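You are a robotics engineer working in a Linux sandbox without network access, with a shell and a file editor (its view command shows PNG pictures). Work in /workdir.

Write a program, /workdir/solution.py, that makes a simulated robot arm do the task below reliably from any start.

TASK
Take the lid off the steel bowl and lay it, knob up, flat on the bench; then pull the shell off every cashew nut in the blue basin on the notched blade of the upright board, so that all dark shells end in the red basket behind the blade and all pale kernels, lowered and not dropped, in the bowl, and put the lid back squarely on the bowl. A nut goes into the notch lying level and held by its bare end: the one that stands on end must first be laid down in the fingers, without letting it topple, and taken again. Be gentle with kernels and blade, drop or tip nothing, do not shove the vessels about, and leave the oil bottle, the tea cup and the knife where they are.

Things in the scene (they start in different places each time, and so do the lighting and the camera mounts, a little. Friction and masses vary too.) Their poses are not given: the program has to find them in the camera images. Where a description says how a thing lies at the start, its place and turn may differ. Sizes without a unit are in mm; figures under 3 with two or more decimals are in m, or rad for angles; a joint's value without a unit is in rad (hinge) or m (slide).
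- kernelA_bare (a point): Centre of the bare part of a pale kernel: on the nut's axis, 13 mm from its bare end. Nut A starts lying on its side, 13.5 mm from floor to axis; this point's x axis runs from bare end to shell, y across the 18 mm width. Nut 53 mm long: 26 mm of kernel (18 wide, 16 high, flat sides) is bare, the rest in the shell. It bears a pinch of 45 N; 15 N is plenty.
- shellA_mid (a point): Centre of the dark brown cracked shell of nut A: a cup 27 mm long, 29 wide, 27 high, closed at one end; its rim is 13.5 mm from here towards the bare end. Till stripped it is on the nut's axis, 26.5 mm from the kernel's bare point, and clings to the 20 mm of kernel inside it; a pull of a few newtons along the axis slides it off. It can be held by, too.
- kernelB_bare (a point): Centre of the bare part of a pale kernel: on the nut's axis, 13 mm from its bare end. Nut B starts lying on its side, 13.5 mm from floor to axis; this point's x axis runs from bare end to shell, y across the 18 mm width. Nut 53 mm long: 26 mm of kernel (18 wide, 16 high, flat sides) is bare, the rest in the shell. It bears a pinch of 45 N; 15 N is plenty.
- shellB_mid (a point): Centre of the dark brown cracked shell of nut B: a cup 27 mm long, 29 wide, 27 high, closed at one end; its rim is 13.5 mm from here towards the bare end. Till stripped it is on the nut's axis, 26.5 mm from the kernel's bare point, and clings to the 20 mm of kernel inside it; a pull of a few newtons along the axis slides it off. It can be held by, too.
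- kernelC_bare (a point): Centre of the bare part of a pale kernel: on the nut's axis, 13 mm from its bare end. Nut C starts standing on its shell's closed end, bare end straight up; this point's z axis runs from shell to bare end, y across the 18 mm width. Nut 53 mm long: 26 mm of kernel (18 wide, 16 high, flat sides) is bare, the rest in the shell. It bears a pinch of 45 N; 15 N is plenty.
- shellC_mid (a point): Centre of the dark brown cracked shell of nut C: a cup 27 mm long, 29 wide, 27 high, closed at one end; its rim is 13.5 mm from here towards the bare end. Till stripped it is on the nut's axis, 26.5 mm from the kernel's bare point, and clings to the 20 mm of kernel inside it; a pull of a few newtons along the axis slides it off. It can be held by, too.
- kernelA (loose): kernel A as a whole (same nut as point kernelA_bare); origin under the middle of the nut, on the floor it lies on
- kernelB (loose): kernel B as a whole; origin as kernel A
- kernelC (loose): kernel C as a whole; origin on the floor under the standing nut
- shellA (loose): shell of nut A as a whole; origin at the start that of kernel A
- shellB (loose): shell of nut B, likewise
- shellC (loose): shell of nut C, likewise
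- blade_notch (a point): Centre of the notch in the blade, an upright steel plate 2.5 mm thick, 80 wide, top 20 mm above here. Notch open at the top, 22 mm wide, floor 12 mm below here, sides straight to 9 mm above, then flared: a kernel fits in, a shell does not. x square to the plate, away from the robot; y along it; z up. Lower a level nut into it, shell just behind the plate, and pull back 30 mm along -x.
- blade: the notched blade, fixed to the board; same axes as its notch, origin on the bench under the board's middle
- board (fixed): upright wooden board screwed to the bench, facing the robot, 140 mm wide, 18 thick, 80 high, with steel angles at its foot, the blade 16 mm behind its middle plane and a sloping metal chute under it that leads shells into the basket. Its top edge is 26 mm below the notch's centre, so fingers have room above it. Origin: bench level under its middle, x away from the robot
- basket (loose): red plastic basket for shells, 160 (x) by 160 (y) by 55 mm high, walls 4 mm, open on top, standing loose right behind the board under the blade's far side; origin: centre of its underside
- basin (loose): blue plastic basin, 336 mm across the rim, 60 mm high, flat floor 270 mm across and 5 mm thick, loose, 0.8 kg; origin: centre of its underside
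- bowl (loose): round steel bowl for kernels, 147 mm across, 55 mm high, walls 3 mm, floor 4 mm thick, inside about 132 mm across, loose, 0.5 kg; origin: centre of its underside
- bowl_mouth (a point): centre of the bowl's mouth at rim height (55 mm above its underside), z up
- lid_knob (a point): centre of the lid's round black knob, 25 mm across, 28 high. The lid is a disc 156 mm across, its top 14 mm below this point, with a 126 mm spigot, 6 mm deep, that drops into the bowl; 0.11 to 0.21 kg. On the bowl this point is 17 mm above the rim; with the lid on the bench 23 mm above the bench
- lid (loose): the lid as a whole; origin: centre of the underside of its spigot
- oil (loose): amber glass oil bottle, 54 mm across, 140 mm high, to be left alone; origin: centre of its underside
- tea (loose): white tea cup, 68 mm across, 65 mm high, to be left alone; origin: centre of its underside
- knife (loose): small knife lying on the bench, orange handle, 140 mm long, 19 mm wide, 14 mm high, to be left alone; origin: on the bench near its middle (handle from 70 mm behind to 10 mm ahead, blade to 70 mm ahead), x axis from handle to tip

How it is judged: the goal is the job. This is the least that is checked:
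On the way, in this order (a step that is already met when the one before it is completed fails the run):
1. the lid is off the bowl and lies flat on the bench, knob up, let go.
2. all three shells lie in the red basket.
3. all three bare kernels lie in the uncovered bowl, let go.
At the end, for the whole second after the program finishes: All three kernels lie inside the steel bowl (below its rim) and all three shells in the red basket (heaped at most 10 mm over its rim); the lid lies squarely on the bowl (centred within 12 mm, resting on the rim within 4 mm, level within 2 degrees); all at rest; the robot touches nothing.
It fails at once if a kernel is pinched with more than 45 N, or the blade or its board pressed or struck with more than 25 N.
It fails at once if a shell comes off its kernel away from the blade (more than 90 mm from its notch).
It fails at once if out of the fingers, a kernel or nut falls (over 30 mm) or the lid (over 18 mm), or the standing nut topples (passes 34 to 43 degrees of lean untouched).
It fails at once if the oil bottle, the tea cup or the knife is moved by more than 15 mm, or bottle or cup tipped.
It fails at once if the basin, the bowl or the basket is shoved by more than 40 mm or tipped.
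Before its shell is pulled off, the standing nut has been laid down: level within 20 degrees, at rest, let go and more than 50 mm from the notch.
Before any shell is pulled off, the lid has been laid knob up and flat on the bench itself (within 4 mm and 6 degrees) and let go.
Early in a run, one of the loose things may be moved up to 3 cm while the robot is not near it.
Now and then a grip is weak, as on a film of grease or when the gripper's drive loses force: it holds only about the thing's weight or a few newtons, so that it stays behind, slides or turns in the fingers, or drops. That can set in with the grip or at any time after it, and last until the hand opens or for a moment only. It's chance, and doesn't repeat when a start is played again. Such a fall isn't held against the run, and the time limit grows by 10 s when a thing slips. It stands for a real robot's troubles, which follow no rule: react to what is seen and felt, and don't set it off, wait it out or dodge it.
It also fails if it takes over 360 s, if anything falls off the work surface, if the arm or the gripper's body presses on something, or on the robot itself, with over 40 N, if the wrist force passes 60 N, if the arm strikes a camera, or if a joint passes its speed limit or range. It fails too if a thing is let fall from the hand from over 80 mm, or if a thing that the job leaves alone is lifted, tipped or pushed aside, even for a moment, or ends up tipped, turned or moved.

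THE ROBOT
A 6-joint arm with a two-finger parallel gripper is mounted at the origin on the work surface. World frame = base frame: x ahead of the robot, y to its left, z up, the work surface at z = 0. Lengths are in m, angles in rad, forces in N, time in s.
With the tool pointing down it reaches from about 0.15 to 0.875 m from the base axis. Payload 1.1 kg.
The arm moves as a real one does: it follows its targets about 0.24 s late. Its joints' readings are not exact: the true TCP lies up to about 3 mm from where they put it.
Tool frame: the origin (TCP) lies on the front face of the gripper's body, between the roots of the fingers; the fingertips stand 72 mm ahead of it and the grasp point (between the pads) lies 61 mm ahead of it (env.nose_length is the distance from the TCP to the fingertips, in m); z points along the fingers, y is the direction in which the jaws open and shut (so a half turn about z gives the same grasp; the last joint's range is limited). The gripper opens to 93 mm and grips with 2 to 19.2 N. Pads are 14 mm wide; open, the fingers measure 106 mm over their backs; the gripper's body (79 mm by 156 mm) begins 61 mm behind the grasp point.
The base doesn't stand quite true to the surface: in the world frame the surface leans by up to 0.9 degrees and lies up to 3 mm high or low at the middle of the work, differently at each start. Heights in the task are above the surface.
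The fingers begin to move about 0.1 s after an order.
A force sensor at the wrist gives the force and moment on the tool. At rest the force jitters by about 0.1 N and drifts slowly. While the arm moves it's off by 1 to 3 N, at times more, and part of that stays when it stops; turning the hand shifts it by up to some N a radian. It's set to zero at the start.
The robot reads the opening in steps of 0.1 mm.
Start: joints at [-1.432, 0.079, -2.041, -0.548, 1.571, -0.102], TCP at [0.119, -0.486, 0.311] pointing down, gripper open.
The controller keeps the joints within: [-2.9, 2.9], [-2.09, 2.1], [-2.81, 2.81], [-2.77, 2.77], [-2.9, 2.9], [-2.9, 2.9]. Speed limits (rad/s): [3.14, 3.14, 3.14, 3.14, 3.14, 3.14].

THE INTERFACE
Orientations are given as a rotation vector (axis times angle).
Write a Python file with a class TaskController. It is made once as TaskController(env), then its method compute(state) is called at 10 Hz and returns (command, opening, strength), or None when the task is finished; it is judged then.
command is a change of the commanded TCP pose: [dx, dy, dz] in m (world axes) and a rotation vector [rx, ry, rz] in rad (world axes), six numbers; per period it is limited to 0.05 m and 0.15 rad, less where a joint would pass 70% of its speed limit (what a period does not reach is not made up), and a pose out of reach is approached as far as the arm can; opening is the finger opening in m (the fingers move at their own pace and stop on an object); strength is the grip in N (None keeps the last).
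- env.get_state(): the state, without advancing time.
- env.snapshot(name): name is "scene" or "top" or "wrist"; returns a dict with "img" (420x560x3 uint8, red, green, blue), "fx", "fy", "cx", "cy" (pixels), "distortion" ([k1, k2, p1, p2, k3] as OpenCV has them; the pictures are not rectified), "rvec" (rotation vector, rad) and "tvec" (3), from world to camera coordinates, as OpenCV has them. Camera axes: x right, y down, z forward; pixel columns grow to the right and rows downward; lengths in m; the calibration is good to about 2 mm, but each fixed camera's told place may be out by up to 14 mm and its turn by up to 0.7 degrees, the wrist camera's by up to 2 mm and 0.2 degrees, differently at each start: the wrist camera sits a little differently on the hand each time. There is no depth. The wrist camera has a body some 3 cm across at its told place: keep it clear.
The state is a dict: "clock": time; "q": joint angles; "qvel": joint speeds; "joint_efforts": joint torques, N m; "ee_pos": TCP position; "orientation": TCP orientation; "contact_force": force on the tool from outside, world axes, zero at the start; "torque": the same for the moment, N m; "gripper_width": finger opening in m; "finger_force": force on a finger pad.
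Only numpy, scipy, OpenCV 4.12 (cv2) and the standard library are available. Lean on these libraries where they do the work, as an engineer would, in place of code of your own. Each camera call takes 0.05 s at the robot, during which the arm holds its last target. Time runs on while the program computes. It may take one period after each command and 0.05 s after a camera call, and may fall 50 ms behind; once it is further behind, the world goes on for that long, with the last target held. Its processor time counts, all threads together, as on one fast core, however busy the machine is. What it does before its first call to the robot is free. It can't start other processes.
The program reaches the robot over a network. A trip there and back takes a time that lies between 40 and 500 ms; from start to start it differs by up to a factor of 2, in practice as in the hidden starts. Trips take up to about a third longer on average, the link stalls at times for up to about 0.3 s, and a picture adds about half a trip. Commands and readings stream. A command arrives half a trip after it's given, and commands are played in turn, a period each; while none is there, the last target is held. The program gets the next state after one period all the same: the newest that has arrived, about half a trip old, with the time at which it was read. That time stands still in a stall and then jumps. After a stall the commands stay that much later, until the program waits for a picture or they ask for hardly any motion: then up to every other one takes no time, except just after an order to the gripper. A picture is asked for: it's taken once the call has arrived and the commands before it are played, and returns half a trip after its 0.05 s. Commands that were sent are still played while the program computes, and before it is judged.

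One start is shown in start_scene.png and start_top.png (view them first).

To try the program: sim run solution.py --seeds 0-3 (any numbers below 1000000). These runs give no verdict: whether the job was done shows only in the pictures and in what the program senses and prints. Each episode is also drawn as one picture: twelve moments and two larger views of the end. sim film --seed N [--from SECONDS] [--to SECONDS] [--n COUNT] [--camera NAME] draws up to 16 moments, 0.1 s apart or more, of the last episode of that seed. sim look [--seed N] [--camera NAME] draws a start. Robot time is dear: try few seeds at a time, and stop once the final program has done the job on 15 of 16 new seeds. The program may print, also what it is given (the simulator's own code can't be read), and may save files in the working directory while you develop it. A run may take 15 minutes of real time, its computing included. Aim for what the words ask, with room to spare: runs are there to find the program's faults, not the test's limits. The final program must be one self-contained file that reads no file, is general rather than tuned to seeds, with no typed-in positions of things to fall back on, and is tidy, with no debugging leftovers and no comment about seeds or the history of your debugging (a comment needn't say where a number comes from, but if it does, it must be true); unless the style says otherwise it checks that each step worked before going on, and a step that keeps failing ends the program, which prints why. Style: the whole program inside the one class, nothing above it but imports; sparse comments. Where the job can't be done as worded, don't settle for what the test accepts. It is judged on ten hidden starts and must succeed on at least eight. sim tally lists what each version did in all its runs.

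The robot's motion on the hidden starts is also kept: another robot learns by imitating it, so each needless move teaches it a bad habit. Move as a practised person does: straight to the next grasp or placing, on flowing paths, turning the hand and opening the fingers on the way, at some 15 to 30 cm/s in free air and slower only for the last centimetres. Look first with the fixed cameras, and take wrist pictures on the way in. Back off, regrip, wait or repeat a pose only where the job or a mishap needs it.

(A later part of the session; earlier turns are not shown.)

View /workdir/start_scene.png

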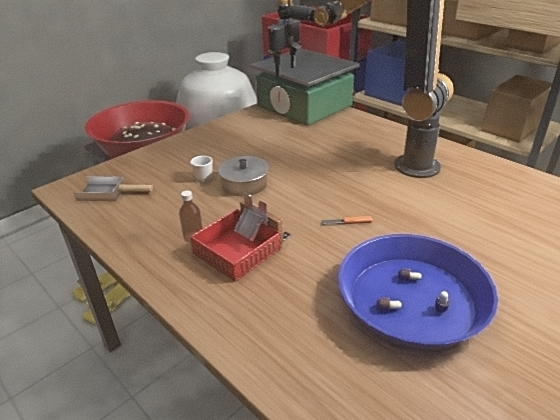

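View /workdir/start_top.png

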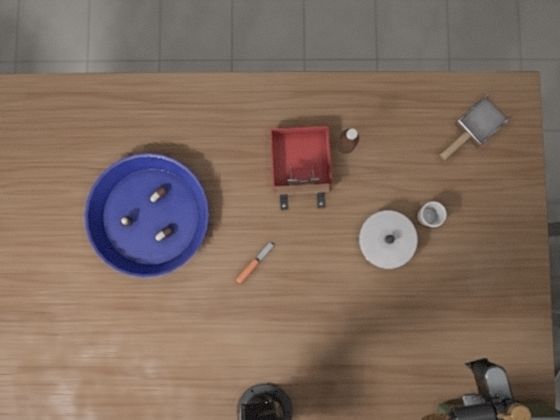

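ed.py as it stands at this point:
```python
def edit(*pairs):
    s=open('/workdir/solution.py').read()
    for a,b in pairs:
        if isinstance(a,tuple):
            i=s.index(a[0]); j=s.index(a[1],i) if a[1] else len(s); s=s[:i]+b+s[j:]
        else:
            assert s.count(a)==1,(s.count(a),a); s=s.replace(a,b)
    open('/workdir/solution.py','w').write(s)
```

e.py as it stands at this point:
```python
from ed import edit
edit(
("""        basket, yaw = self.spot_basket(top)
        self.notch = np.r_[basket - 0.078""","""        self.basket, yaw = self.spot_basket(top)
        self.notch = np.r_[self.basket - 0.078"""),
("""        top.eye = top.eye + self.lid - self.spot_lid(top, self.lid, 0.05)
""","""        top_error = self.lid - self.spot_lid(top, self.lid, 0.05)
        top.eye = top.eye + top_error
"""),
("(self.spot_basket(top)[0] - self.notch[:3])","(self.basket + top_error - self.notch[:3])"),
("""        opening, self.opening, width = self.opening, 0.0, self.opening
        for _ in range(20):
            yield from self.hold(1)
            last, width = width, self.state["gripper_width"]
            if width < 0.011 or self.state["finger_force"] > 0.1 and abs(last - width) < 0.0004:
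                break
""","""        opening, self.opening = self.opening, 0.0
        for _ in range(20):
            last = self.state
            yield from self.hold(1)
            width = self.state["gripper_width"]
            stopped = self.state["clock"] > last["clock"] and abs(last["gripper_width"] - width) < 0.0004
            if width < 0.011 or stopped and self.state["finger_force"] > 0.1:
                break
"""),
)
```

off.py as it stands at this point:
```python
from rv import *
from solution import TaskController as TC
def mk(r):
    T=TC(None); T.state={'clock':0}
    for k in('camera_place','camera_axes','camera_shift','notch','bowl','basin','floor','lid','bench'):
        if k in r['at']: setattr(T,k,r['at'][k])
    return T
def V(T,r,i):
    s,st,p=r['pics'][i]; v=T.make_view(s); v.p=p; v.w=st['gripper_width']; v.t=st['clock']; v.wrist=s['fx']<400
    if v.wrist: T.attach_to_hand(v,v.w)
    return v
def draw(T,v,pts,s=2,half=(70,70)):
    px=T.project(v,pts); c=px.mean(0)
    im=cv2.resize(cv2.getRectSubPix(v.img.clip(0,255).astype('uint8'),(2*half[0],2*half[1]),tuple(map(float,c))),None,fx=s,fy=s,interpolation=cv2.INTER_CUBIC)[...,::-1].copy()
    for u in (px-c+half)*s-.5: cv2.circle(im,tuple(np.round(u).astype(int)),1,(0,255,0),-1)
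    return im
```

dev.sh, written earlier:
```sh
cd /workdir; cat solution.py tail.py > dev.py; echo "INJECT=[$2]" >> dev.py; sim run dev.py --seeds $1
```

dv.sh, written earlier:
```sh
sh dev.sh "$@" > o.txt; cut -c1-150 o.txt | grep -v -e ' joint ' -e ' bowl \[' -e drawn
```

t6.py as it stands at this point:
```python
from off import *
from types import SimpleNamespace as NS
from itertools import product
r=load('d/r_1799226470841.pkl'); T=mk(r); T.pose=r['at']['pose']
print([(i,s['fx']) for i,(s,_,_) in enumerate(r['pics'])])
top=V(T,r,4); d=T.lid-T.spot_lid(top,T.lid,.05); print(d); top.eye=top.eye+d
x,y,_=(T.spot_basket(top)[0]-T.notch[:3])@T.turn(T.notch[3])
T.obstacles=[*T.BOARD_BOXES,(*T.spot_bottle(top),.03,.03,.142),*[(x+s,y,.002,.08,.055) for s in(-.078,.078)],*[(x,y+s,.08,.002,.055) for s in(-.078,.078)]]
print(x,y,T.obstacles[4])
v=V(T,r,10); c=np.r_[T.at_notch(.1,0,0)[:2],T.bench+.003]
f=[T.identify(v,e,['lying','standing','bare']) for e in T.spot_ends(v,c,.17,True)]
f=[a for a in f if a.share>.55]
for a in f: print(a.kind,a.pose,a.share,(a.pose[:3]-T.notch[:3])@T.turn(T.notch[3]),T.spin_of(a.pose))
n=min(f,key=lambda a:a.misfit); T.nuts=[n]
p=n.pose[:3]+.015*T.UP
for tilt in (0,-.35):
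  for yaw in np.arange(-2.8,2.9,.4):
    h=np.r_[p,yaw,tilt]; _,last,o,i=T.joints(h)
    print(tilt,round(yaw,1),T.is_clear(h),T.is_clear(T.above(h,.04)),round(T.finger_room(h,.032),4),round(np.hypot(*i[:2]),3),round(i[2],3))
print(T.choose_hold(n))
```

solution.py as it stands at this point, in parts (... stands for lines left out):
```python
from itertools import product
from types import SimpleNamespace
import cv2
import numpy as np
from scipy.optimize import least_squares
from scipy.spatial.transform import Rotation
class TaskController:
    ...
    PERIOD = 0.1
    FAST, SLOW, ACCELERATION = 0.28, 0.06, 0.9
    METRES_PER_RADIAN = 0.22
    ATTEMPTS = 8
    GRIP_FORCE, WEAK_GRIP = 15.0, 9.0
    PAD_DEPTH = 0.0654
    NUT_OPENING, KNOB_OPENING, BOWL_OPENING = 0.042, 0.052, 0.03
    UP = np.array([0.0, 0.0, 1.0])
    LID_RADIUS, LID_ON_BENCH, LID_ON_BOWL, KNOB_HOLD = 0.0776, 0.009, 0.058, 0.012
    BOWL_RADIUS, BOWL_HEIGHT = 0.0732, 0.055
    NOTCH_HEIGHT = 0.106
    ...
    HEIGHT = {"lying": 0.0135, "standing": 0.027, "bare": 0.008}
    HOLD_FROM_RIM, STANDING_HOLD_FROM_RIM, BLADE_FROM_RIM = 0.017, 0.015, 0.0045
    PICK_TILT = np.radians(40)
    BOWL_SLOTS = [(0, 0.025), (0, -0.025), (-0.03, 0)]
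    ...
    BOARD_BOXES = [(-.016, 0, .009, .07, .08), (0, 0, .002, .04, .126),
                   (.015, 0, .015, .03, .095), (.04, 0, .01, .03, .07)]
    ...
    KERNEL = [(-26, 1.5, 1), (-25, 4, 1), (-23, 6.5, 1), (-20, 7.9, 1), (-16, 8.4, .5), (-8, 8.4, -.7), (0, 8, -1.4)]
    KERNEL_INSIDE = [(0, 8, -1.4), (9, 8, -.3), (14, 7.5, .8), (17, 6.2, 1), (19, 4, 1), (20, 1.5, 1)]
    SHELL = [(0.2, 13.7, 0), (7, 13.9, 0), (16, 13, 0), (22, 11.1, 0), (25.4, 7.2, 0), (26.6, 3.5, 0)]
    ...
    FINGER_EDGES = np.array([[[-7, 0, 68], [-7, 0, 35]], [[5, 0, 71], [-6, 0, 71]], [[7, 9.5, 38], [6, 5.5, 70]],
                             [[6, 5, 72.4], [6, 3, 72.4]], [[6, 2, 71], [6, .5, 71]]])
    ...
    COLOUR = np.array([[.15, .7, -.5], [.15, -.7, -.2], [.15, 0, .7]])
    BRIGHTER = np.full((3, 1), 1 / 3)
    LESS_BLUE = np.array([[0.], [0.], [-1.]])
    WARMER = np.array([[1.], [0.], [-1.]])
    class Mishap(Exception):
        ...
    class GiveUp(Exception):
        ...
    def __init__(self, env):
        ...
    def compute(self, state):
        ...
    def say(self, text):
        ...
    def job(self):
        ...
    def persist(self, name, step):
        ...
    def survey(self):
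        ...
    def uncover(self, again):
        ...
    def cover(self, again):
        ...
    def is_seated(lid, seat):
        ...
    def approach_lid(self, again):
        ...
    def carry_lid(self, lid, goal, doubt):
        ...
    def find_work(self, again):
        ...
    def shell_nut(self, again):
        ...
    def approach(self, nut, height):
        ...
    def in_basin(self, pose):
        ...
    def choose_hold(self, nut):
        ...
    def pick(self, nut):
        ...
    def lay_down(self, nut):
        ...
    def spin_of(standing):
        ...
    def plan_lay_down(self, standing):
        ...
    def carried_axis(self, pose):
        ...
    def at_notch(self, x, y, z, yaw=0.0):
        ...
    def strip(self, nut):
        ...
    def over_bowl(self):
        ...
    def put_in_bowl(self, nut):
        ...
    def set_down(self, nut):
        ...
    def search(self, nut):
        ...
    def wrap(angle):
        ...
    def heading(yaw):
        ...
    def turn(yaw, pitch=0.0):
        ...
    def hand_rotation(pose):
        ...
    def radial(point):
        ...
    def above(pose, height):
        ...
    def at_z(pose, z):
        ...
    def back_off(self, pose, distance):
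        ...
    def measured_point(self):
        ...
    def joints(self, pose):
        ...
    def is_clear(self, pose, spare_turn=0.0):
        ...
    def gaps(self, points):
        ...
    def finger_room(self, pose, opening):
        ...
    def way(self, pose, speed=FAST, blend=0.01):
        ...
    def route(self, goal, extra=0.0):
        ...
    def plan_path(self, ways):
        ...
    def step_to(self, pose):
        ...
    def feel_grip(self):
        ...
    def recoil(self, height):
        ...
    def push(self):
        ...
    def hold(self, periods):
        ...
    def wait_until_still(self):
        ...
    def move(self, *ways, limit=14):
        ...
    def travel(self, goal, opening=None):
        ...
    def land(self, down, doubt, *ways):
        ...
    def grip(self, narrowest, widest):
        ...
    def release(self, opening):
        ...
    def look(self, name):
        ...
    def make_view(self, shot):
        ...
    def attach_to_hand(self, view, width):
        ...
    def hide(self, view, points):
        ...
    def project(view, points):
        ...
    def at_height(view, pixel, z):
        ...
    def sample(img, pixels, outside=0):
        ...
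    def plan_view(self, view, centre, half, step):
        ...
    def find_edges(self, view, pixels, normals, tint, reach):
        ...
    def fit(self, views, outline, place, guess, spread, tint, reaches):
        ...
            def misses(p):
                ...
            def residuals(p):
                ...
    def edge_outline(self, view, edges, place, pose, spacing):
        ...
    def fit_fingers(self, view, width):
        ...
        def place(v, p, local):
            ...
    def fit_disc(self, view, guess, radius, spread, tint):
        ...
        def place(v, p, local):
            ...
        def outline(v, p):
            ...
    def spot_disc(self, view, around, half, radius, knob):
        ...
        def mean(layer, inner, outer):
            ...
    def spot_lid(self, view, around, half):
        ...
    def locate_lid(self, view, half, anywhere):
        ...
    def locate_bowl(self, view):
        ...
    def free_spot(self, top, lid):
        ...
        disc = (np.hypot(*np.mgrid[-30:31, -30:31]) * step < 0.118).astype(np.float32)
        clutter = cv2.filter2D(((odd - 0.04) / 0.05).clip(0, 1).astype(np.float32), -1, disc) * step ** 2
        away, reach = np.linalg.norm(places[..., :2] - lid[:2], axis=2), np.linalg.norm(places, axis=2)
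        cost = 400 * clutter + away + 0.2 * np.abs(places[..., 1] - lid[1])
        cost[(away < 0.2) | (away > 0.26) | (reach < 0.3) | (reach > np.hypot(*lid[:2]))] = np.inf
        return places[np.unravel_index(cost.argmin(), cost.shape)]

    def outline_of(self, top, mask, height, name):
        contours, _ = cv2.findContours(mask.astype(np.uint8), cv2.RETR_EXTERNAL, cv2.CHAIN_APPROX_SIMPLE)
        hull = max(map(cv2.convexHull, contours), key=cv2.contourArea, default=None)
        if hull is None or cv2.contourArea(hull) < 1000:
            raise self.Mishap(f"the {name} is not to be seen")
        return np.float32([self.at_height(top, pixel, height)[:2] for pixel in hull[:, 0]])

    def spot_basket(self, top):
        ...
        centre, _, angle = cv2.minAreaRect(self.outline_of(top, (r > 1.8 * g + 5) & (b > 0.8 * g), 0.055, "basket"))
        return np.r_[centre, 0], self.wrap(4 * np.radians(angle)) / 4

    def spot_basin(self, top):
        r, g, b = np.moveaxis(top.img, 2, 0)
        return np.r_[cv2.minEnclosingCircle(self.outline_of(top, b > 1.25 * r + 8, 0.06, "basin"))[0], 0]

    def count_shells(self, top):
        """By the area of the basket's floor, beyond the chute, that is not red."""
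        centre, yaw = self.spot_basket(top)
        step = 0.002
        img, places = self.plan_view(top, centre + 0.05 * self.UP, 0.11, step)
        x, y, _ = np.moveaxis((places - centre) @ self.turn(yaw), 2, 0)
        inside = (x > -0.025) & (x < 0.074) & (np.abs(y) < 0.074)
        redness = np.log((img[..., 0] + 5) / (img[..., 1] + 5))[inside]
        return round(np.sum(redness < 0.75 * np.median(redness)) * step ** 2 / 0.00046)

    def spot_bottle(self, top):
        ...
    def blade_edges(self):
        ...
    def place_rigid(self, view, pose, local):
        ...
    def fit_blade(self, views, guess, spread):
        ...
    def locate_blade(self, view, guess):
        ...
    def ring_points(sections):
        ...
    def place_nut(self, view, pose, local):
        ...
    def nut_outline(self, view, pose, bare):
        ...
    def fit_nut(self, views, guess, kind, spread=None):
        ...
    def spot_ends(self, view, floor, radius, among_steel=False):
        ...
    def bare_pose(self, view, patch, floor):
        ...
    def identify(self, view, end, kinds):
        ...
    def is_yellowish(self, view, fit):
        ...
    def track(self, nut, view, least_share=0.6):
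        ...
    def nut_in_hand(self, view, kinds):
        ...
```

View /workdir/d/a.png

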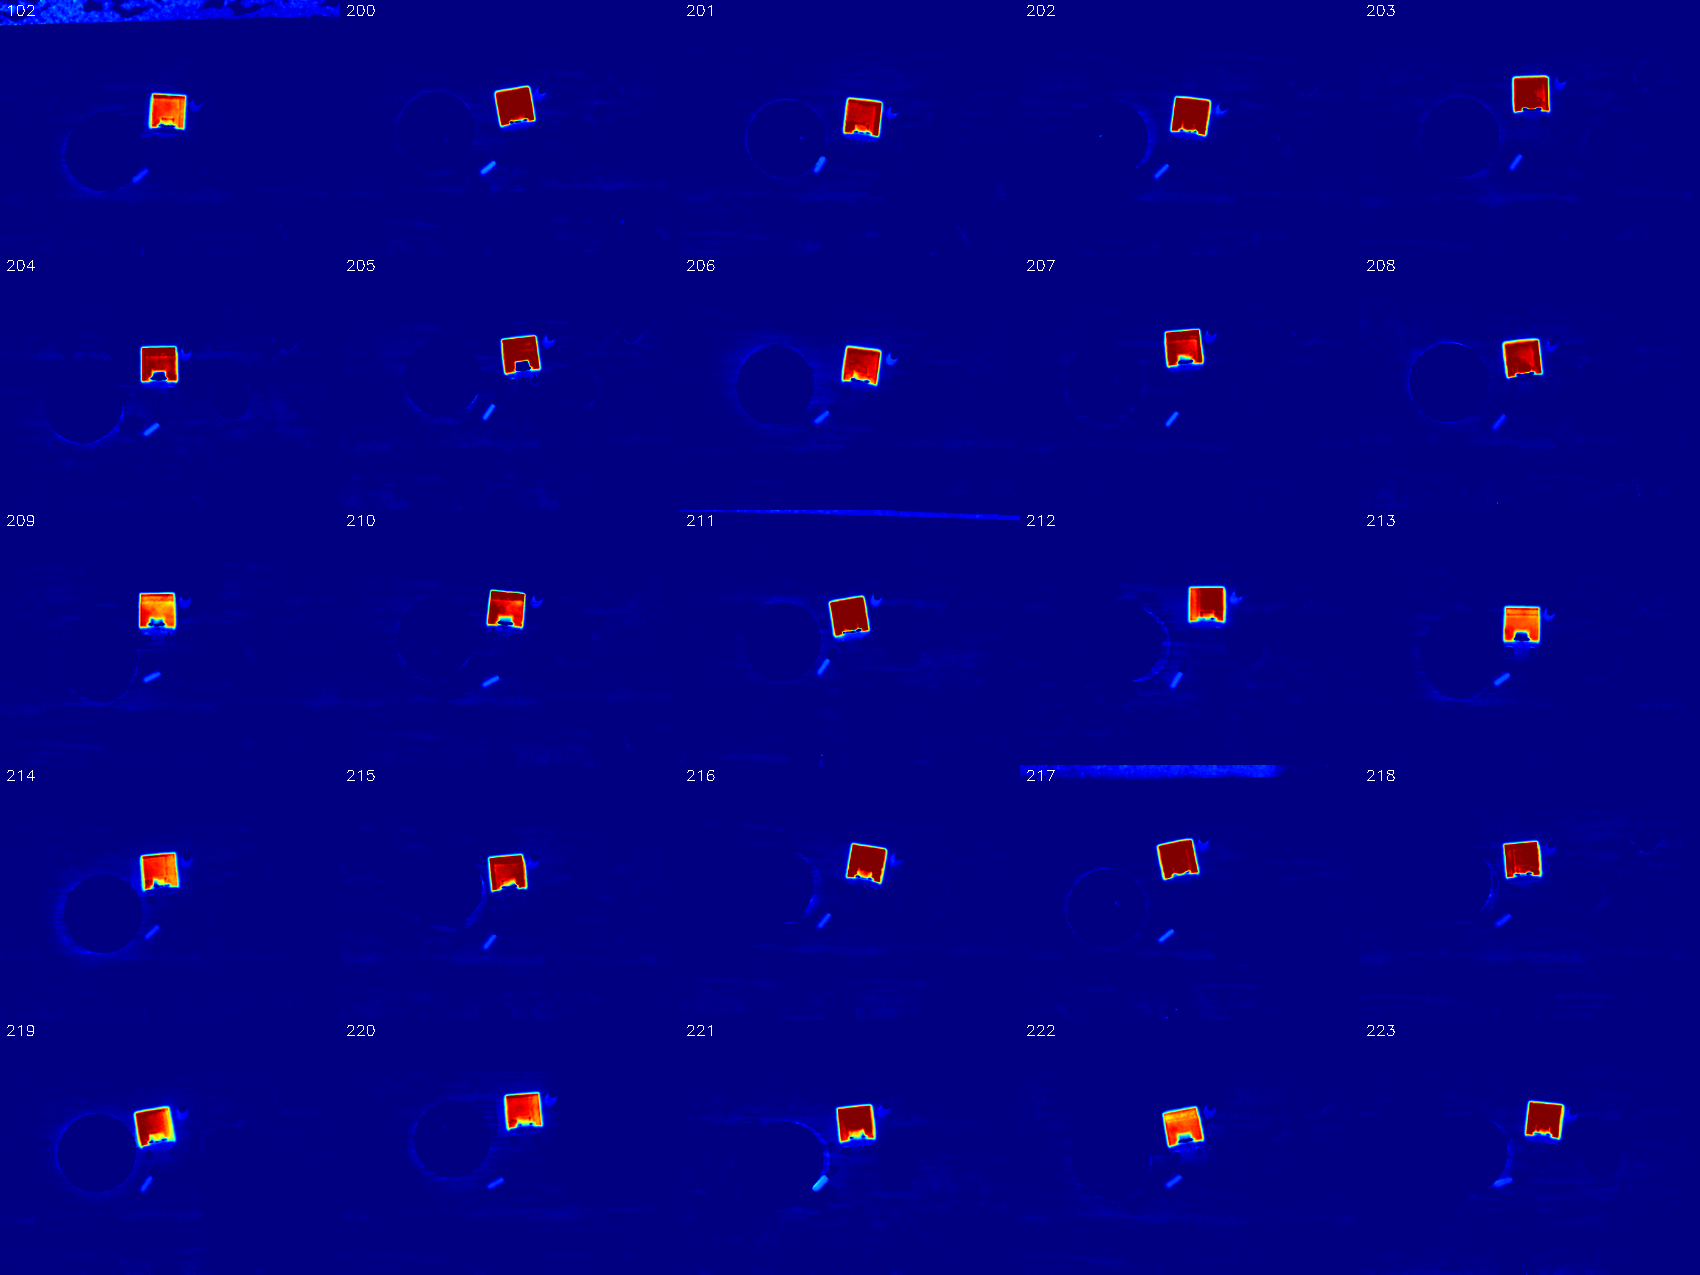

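```bash
cd /workdir && cat > e.py <<'E'
from ed import edit
edit(
(("    def outline_of(","    def count_shells"),'''    def outline_of(self, top, mask, height, area, name):
        """The outline, on the level plane at height, of the patch that is nearest to the given area."""
        contours, _ = cv2.findContours(mask.astype(np.uint8), cv2.RETR_EXTERNAL, cv2.CHAIN_APPROX_SIMPLE)
        outlines = [np.float32([self.at_height(top, pixel, height)[:2] for pixel in hull[:, 0]])
                    for hull in map(cv2.convexHull, contours) if cv2.contourArea(hull) > 500]
        outlines = [outline for outline in outlines if np.linalg.norm(outline.mean(0)) < 0.95]
        errors = [abs(cv2.contourArea(outline) / area - 1) for outline in outlines]
        if min(errors, default=1) > 0.4:
            raise self.Mishap(f"the {name} is not to be seen")
        return outlines[np.argmin(errors)]

    def spot_basket(self, top):
        """Centre and yaw of the patch that is redder and less yellow than the bench."""
        img = np.log(cv2.blur(top.img, (3, 3)) + 5)
        r, g, b = np.moveaxis(img - np.median(img[::8, ::8] - img[::8, ::8, 1:2], axis=(0, 1)), 2, 0)
        red = (r - g > 0.14) & (r + b - 2 * g > 0.28)
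        centre, _, angle = cv2.minAreaRect(self.outline_of(top, red, 0.055, 0.16 ** 2, "basket"))
        return np.r_[centre, 0], self.wrap(4 * np.radians(angle)) / 4

    def spot_basin(self, top):
        blue = top.img[..., 2] > 1.25 * top.img[..., 0] + 8
        return np.r_[cv2.minEnclosingCircle(self.outline_of(top, blue, 0.06, np.pi * 0.168 ** 2, "basin"))[0], 0]

'''))
E
python3 e.py
for s in $(seq 224 259); do p=$(sim look --seed $s --camera top | sed 's/.*: //'); mv $p L/$s.png; done
cat > t9.py <<'E'
from off import *
r=load('d/r_1799226470841.pkl'); shot=dict(r['pics'][0][0])
o=[]
for f in sorted(glob.glob('L/*.png')):
    T=TC(None); shot['img']=cv2.imread(f)[...,::-1].copy(); top=T.make_view(shot)
    im=top.img.clip(0,255).astype('uint8')[...,::-1].copy()
    P=lambda p:tuple(np.round(T.project(top,np.array(p))).astype(int).tolist())
    lid,sc=T.spot_disc(top,np.array([.5,0,.058]),.48,T.LID_RADIUS,.4); free=T.free_spot(top,lid)
    bk,yaw=T.spot_basket(top); T.notch=np.r_[bk-.078*T.heading(yaw)+.106*T.UP,yaw]
    T.basin=T.spot_basin(top); bx,by=T.spot_bottle(top)
    al=T.spot_ends(top,T.basin+.005*T.UP,.13); ends=sorted(al[:3],key=lambda e:-e.shell)
    print(f[2:5],'lid %.2f'%sc,'bottle %.3f %.3f'%(bx,by),'ends',np.round([e.score for e in al],2),np.round([e.shell for e in ends],2))
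    cv2.circle(im,P(lid),3,(0,255,0),-1); cv2.circle(im,P(free),28,(0,255,0),1)
    cv2.polylines(im,[np.array([P(bk+T.turn(yaw)@[a*.08,b*.08,.055]) for a,b in((1,1),(1,-1),(-1,-1),(-1,1))])],True,(0,255,0))
    cv2.circle(im,P(T.at_notch(bx,by,.034)[:3]),3,(0,0,255),-1)
    for e in ends[:2]: cv2.line(im,P(e.place),P(e.lying[:3]+.03*T.heading(e.lying[3])),(0,255,0))
    cv2.circle(im,P(ends[2].standing[:3]),8,(0,255,255))
    v=im[110:380,60:480].copy(); cv2.putText(v,f[2:5],(5,15),0,.5,(255,255,255)); o.append(v)
cv2.imwrite('d/a.png',mos(o[:32],4)); cv2.imwrite('d/b.png',mos(o[32:],4))
E
python3 t9.py
```

View /workdir/d/a.png

View /workdir/d/b.png

```text
102 lid 0.42 bottle 0.116 -0.127 ends [0.66 0.65 0.61] [0.83 0.76 0.  ]
200 lid 0.40 bottle 0.112 -0.124 ends [0.67 0.64 0.62] [0.69 0.65 0.  ]
201 lid 0.44 bottle 0.110 -0.132 ends [0.65 0.65 0.65] [0.79 0.7  0.  ]
202 lid 0.45 bottle 0.122 -0.130 ends [0.69 0.67 0.59] [0.76 0.63 0.01]
203 lid 0.42 bottle 0.120 -0.137 ends [0.68 0.65 0.65] [0.76 0.73 0.  ]
204 lid 0.42 bottle 0.129 -0.120 ends [0.69 0.64 0.56] [0.82 0.75 0.01]
205 lid 0.44 bottle 0.124 -0.136 ends [0.68 0.67 0.61] [0.86 0.67 0.01]
206 lid 0.38 bottle 0.127 -0.133 ends [0.69 0.66 0.63] [0.72 0.69 0.  ]
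207 lid 0.41 bottle 0.118 -0.131 ends [0.68 0.67 0.65] [0.79 0.68 0.01]
208 lid 0.44 bottle 0.117 -0.139 ends [0.69 0.67 0.67] [0.7  0.61 0.  ]
209 lid 0.40 bottle 0.125 -0.124 ends [0.67 0.66 0.62] [0.8  0.7  0.01]
210 lid 0.45 bottle 0.130 -0.138 ends [0.68 0.67 0.62] [0.88 0.52 0.01]
211 lid 0.43 bottle 0.131 -0.135 ends [0.68 0.65 0.63] [0.86 0.78 0.01]
212 lid 0.38 bottle 0.109 -0.132 ends [0.66 0.62 0.61] [0.87 0.51 0.01]
213 lid 0.37 bottle 0.123 -0.123 ends [0.68 0.63 0.53] [0.78 0.72 0.  ]
214 lid 0.37 bottle 0.113 -0.126 ends [0.69 0.68 0.63] [0.82 0.59 0.  ]
215 lid 0.50 bottle 0.118 -0.122 ends [0.68 0.68 0.58] [0.68 0.67 0.  ]
216 lid 0.46 bottle 0.116 -0.131 ends [0.67 0.66 0.59] [0.78 0.56 0.01]
217 lid 0.31 bottle 0.124 -0.127 ends [0.69 0.69 0.68] [0.84 0.63 0.01]
218 lid 0.41 bottle 0.117 -0.129 ends [0.68 0.65 0.57] [0.81 0.77 0.01]
219 lid 0.40 bottle 0.115 -0.137 ends [0.67 0.67 0.65] [0.74 0.67 0.  ]
220 lid 0.36 bottle 0.121 -0.130 ends [0.68 0.66 0.63] [0.69 0.56 0.  ]
221 lid 0.40 bottle 0.127 -0.135 ends [0.66 0.66 0.59] [0.8  0.71 0.01]
222 lid 0.32 bottle 0.129 -0.131 ends [0.65 0.65 0.34] [0.78 0.66 0.01]
223 lid 0.48 bottle 0.110 -0.116 ends [0.67 0.66 0.54] [0.69 0.69 0.  ]
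224 lid 0.44 bottle 0.129 -0.126 ends [0.68 0.66 0.55] [0.68 0.54 0.01]
225 lid 0.42 bottle 0.127 -0.131 ends [0.67 0.65 0.59] [0.68 0.6  0.01]
226 lid 0.44 bottle 0.127 -0.131 ends [0.67 0.66 0.62] [0.76 0.67 0.  ]
227 lid 0.40 bottle 0.111 -0.128 ends [0.68 0.64 0.59] [0.77 0.61 0.01]
228 lid 0.40 bottle 0.113 -0.142 ends [0.69 0.66 0.63] [0.93 0.81 0.  ]
229 lid 0.40 bottle 0.126 -0.121 ends [0.68 0.63 0.58] [0.79 0.66 0.01]
230 lid 0.51 bottle 0.127 -0.125 ends [0.69 0.69 0.67] [0.84 0.78 0.  ]
231 lid 0.41 bottle 0.133 -0.127 ends [0.67 0.61 0.57] [0.78 0.74 0.01]
232 lid 0.46 bottle 0.115 -0.135 ends [0.68 0.67 0.63] [0.79 0.74 0.  ]
233 lid 0.43 bottle 0.111 -0.123 ends [0.68 0.63 0.6 ] [0.81 0.75 0.01]
234 lid 0.44 bottle 0.106 -0.124 ends [0.67 0.65 0.63] [0.75 0.68 0.  ]
235 lid 0.43 bottle 0.118 -0.124 ends [0.67 0.62 0.49] [0.86 0.66 0.01]
236 lid 0.39 bottle 0.127 -0.129 ends [0.68 0.67 0.57] [0.81 0.75 0.02]
237 lid 0.39 bottle 0.126 -0.134 ends [0.68 0.67 0.64] [0.9  0.63 0.01]
238 lid 0.43 bottle 0.126 -0.133 ends [0.65 0.63 0.45] [0.73 0.51 0.  ]
239 lid 0.37 bottle 0.121 -0.129 ends [0.69 0.68 0.68] [0.8  0.75 0.  ]
240 lid 0.46 bottle 0.114 -0.127 ends [0.67 0.64 0.58] [0.84 0.67 0.  ]
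241 lid 0.40 bottle 0.113 -0.124 ends [0.68 0.66 0.61] [0.8  0.7  0.02]
242 lid 0.44 bottle 0.131 -0.129 ends [0.66 0.64 0.58] [0.79 0.76 0.02]
243 lid 0.41 bottle 0.116 -0.136 ends [0.69 0.67 0.65] [0.86 0.79 0.  ]
244 lid 0.47 bottle 0.120 -0.127 ends [0.68 0.66 0.58] [0.86 0.82 0.03]
245 lid 0.34 bottle 0.126 -0.125 ends [0.63 0.62 0.62] [0.83 0.75 0.01]
246 lid 0.40 bottle 0.112 -0.128 ends [0.64 0.64 0.6 ] [0.85 0.69 0.  ]
247 lid 0.44 bottle 0.125 -0.134 ends [0.68 0.67 0.61] [0.75 0.58 0.01]
248 lid 0.40 bottle 0.116 -0.132 ends [0.67 0.65 0.49] [0.77 0.56 0.01]
249 lid 0.42 bottle 0.120 -0.123 ends [0.69 0.65 0.65] [0.84 0.74 0.01]
250 lid 0.49 bottle 0.127 -0.125 ends [0.62 0.62 0.58] [0.83 0.7  0.  ]
251 lid 0.47 bottle 0.118 -0.129 ends [0.67 0.67 0.66] [0.83 0.78 0.  ]
252 lid 0.48 bottle 0.124 -0.138 ends [0.67 0.65 0.64] [0.83 0.73 0.01]
253 lid 0.43 bottle 0.131 -0.127 ends [0.66 0.66 0.59] [0.77 0.56 0.01]
254 lid 0.42 bottle 0.116 -0.121 ends [0.67 0.66 0.56] [0.77 0.61 0.  ]
255 lid 0.45 bottle 0.128 -0.129 ends [0.68 0.67 0.6 ] [0.74 0.6  0.01]
256 lid 0.41 bottle 0.130 -0.138 ends [0.69 0.69 0.68] [0.8  0.77 0.01]
257 lid 0.45 bottle 0.113 -0.121 ends [0.67 0.59 0.49] [0.76 0.74 0.02]
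258 lid 0.46 bottle 0.111 -0.123 ends [0.69 0.63 0.53] [0.68 0.64 0.  ]
259 lid 0.41 bottle 0.116 -0.127 ends [0.69 0.69 0.65] [0.85 0.69 0.01]
```

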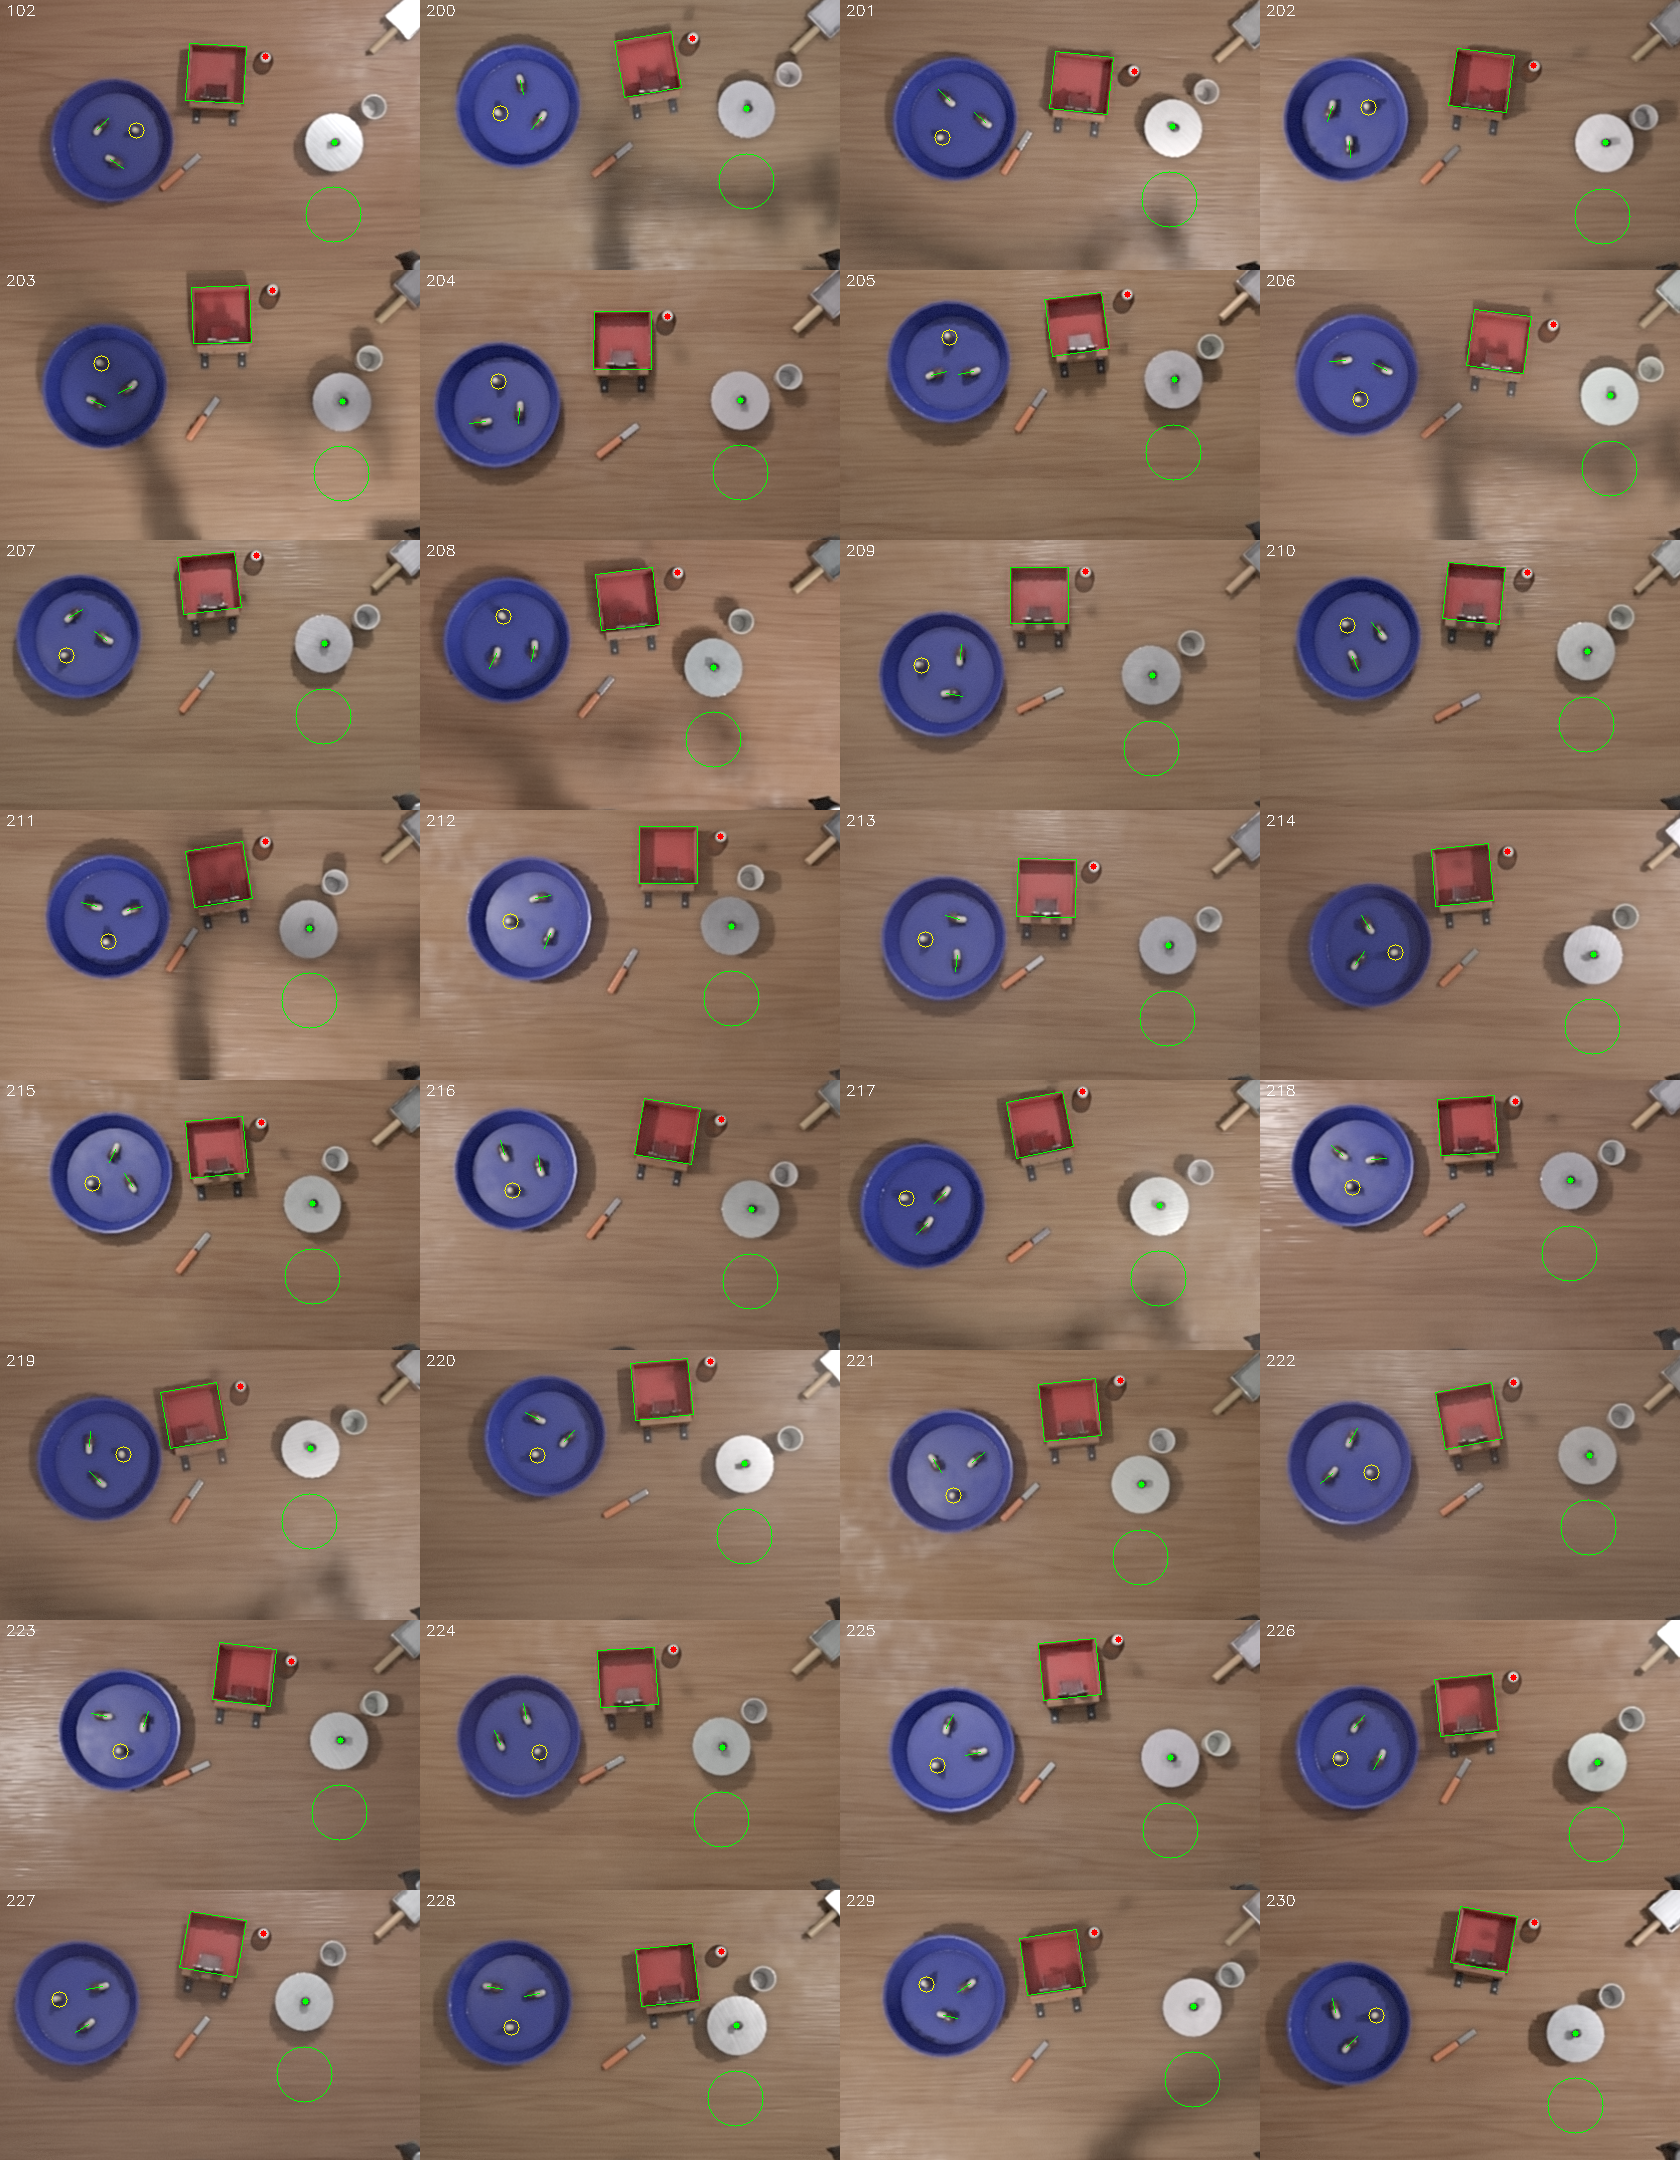

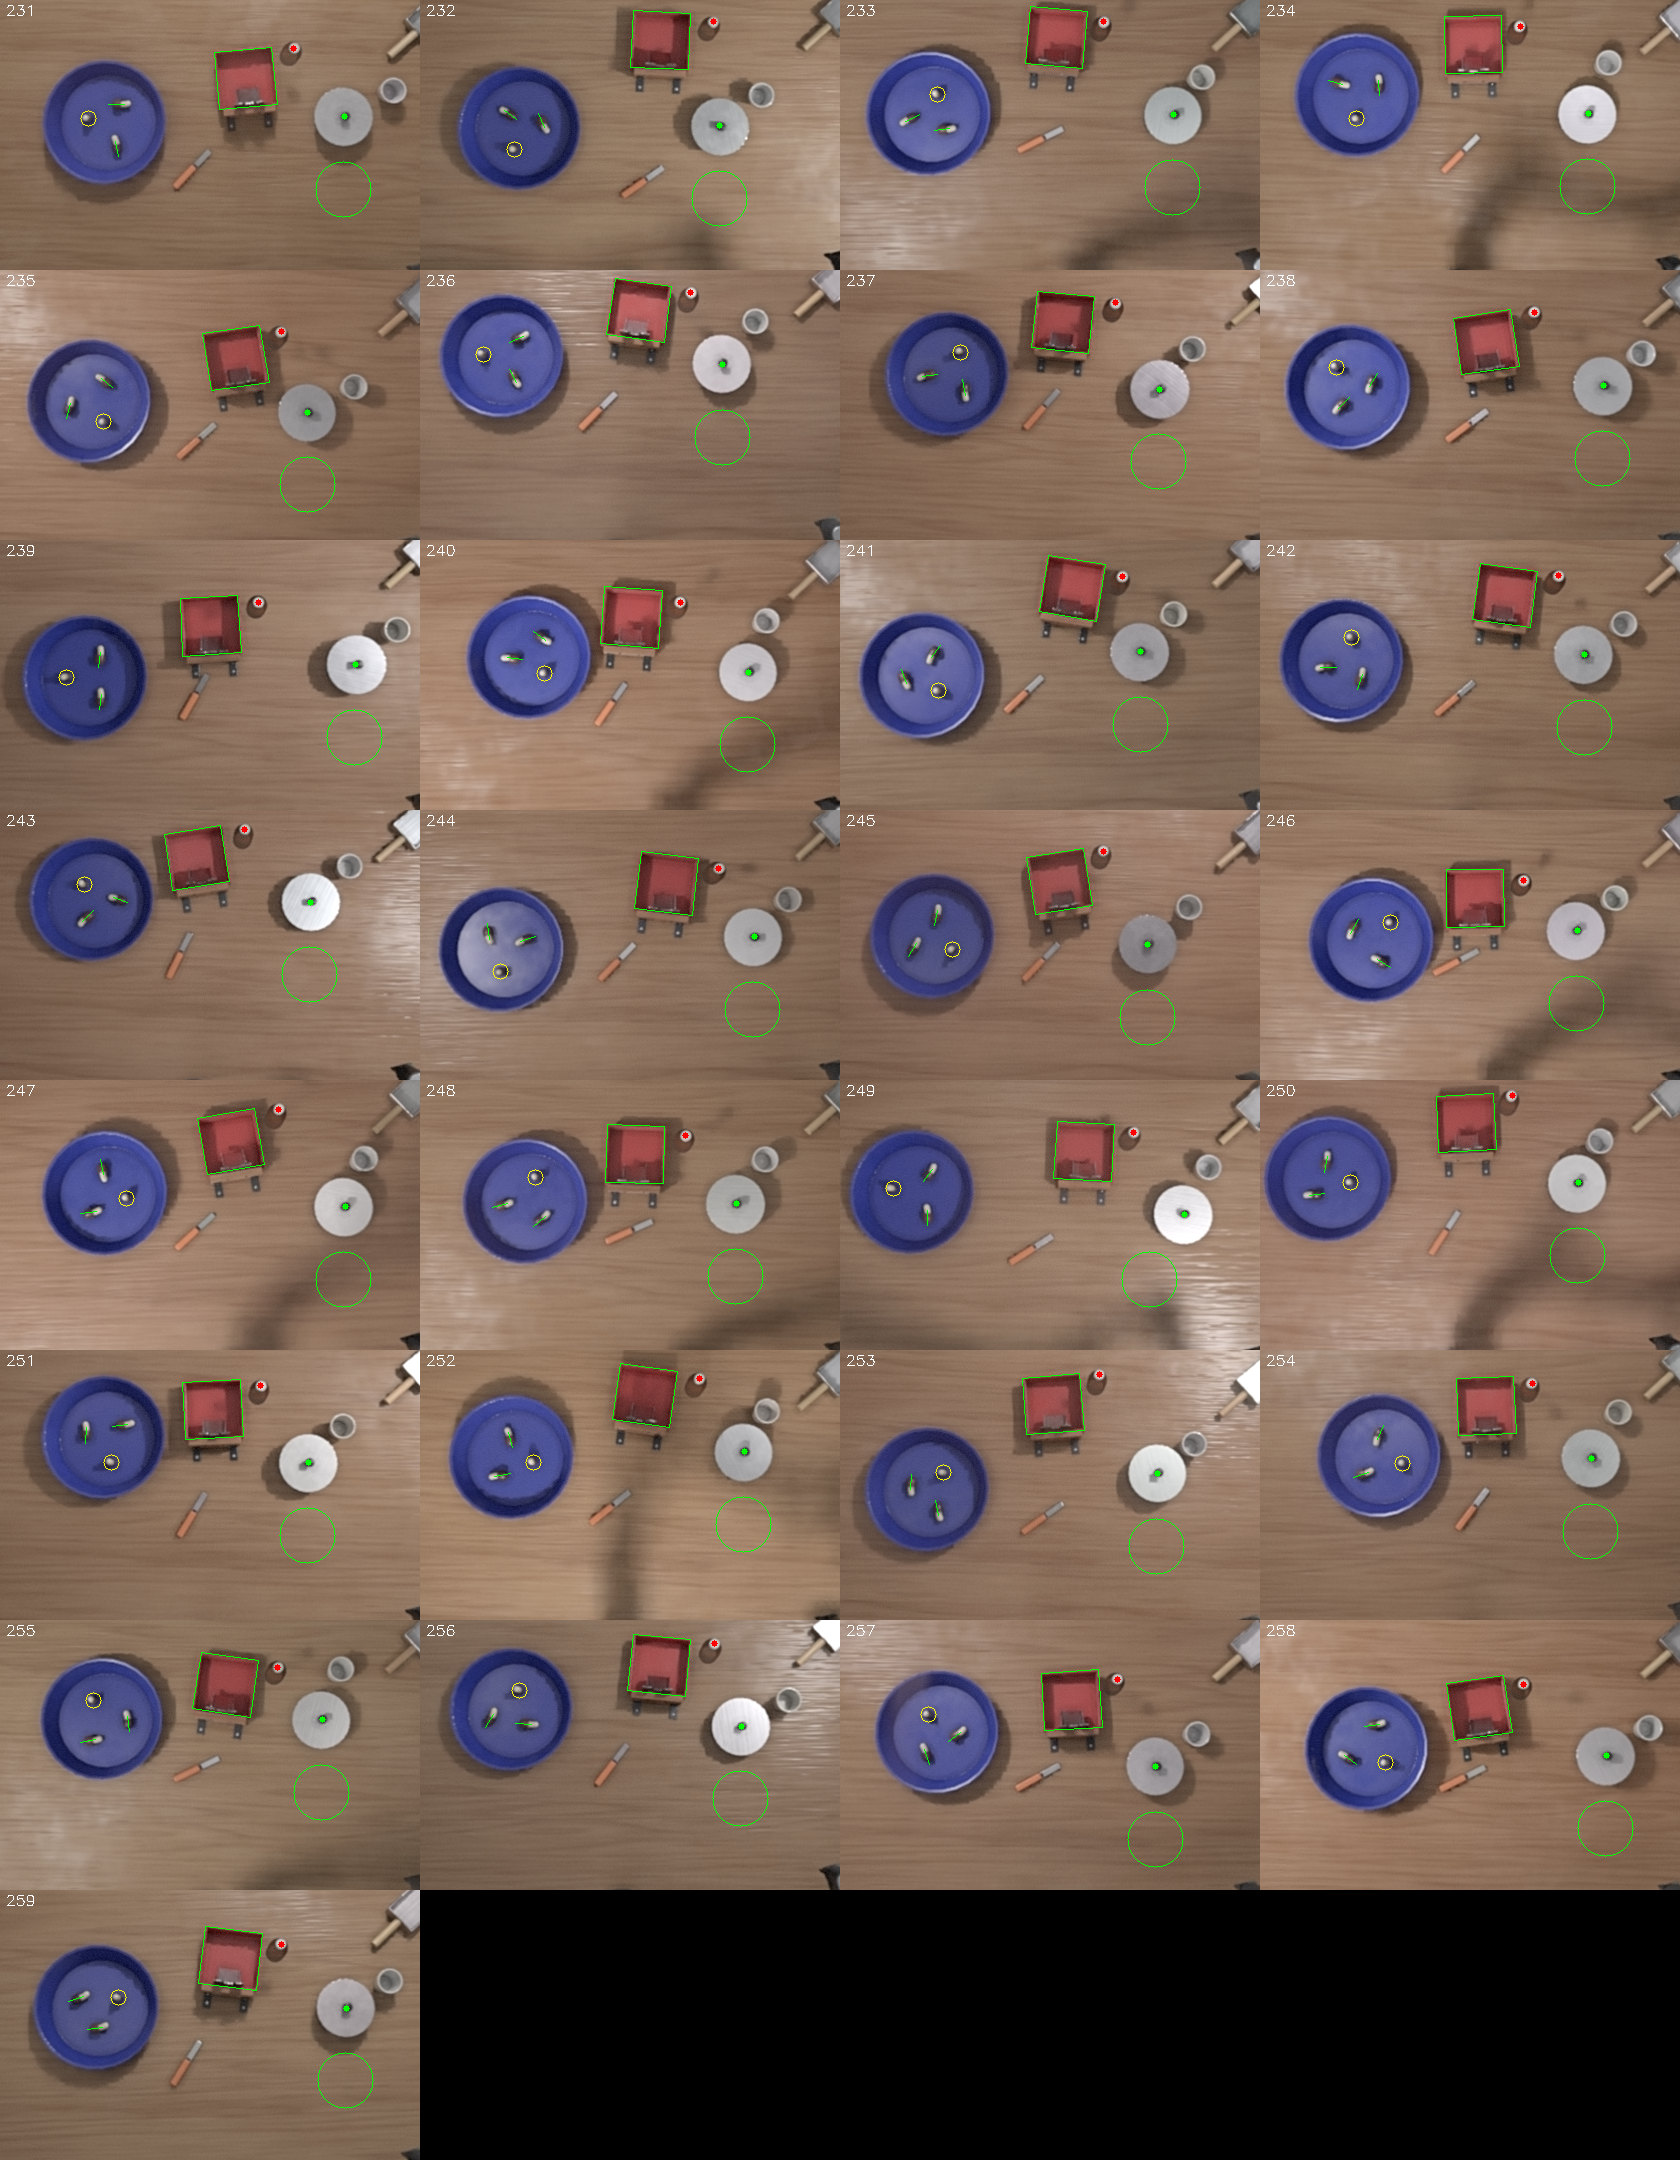

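```bash
cd /workdir && cat dev.sh; sh dv.sh 222,228,244,246 "" 
```

```text
cd /workdir; cat solution.py tail.py > dev.py; echo "INJECT=[$2]" >> dev.py; sim run dev.py --seeds $1
seed 222: ran (69.79 s, 0.33 s of it while the program computed)
  peaks (forces smoothed over 0.04 s; joint_speed as a share of its limit): {'wrist_N': 9.95, 'joint_speed': 0.44}
  printed:
       8.0 s  taking the lid off: ok
      10.2 s  finding the blade and the nuts: ok
      22.3 s  shelling a nut: ok
      36.7 s  shelling a nut: ok
      48.0 s  shelling a nut: the grip went weak
      51.2 s  shelling a nut: the fingers got no proper hold
      61.4 s  shelling a nut: ok
      67.7 s  putting the lid on: ok
      67.7 s  done
    d/r_1799226965950.pkl
seed 228: ran (65.62 s, 0.38 s of it while the program computed)
  peaks (forces smoothed over 0.04 s; joint_speed as a share of its limit): {'wrist_N': 6.88, 'joint_speed': 0.44}
  printed:
       8.1 s  taking the lid off: ok
      10.1 s  finding the blade and the nuts: ok
      23.2 s  shelling a nut: ok
      37.1 s  shelling a nut: ok
      56.7 s  shelling a nut: ok
      63.4 s  putting the lid on: ok
      63.4 s  done
    d/r_1799226953088.pkl
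seed 244: ran (64.41 s, 0.45 s of it while the program computed)
  peaks (forces smoothed over 0.04 s; joint_speed as a share of its limit): {'wrist_N': 12.01, 'joint_speed': 0.39}
  printed:
       8.3 s  taking the lid off: ok
      10.4 s  finding the blade and the nuts: ok
      23.4 s  shelling a nut: ok
      36.4 s  shelling a nut: ok
      55.7 s  shelling a nut: ok
      62.1 s  putting the lid on: ok
      62.1 s  done
    d/r_1799226954852.pkl
seed 246: ran (65.05 s, 0.36 s of it while the program computed)
  peaks (forces smoothed over 0.04 s; joint_speed as a share of its limit): {'wrist_N': 15.93, 'joint_speed': 0.46}
  printed:
       8.3 s  taking the lid off: ok
      10.4 s  finding the blade and the nuts: ok
      23.1 s  shelling a nut: ok
      36.9 s  shelling a nut: ok
      55.8 s  shelling a nut: ok
      62.8 s  putting the lid on: ok
      62.8 s  done
    d/r_1799226960073.pkl
4 run
```

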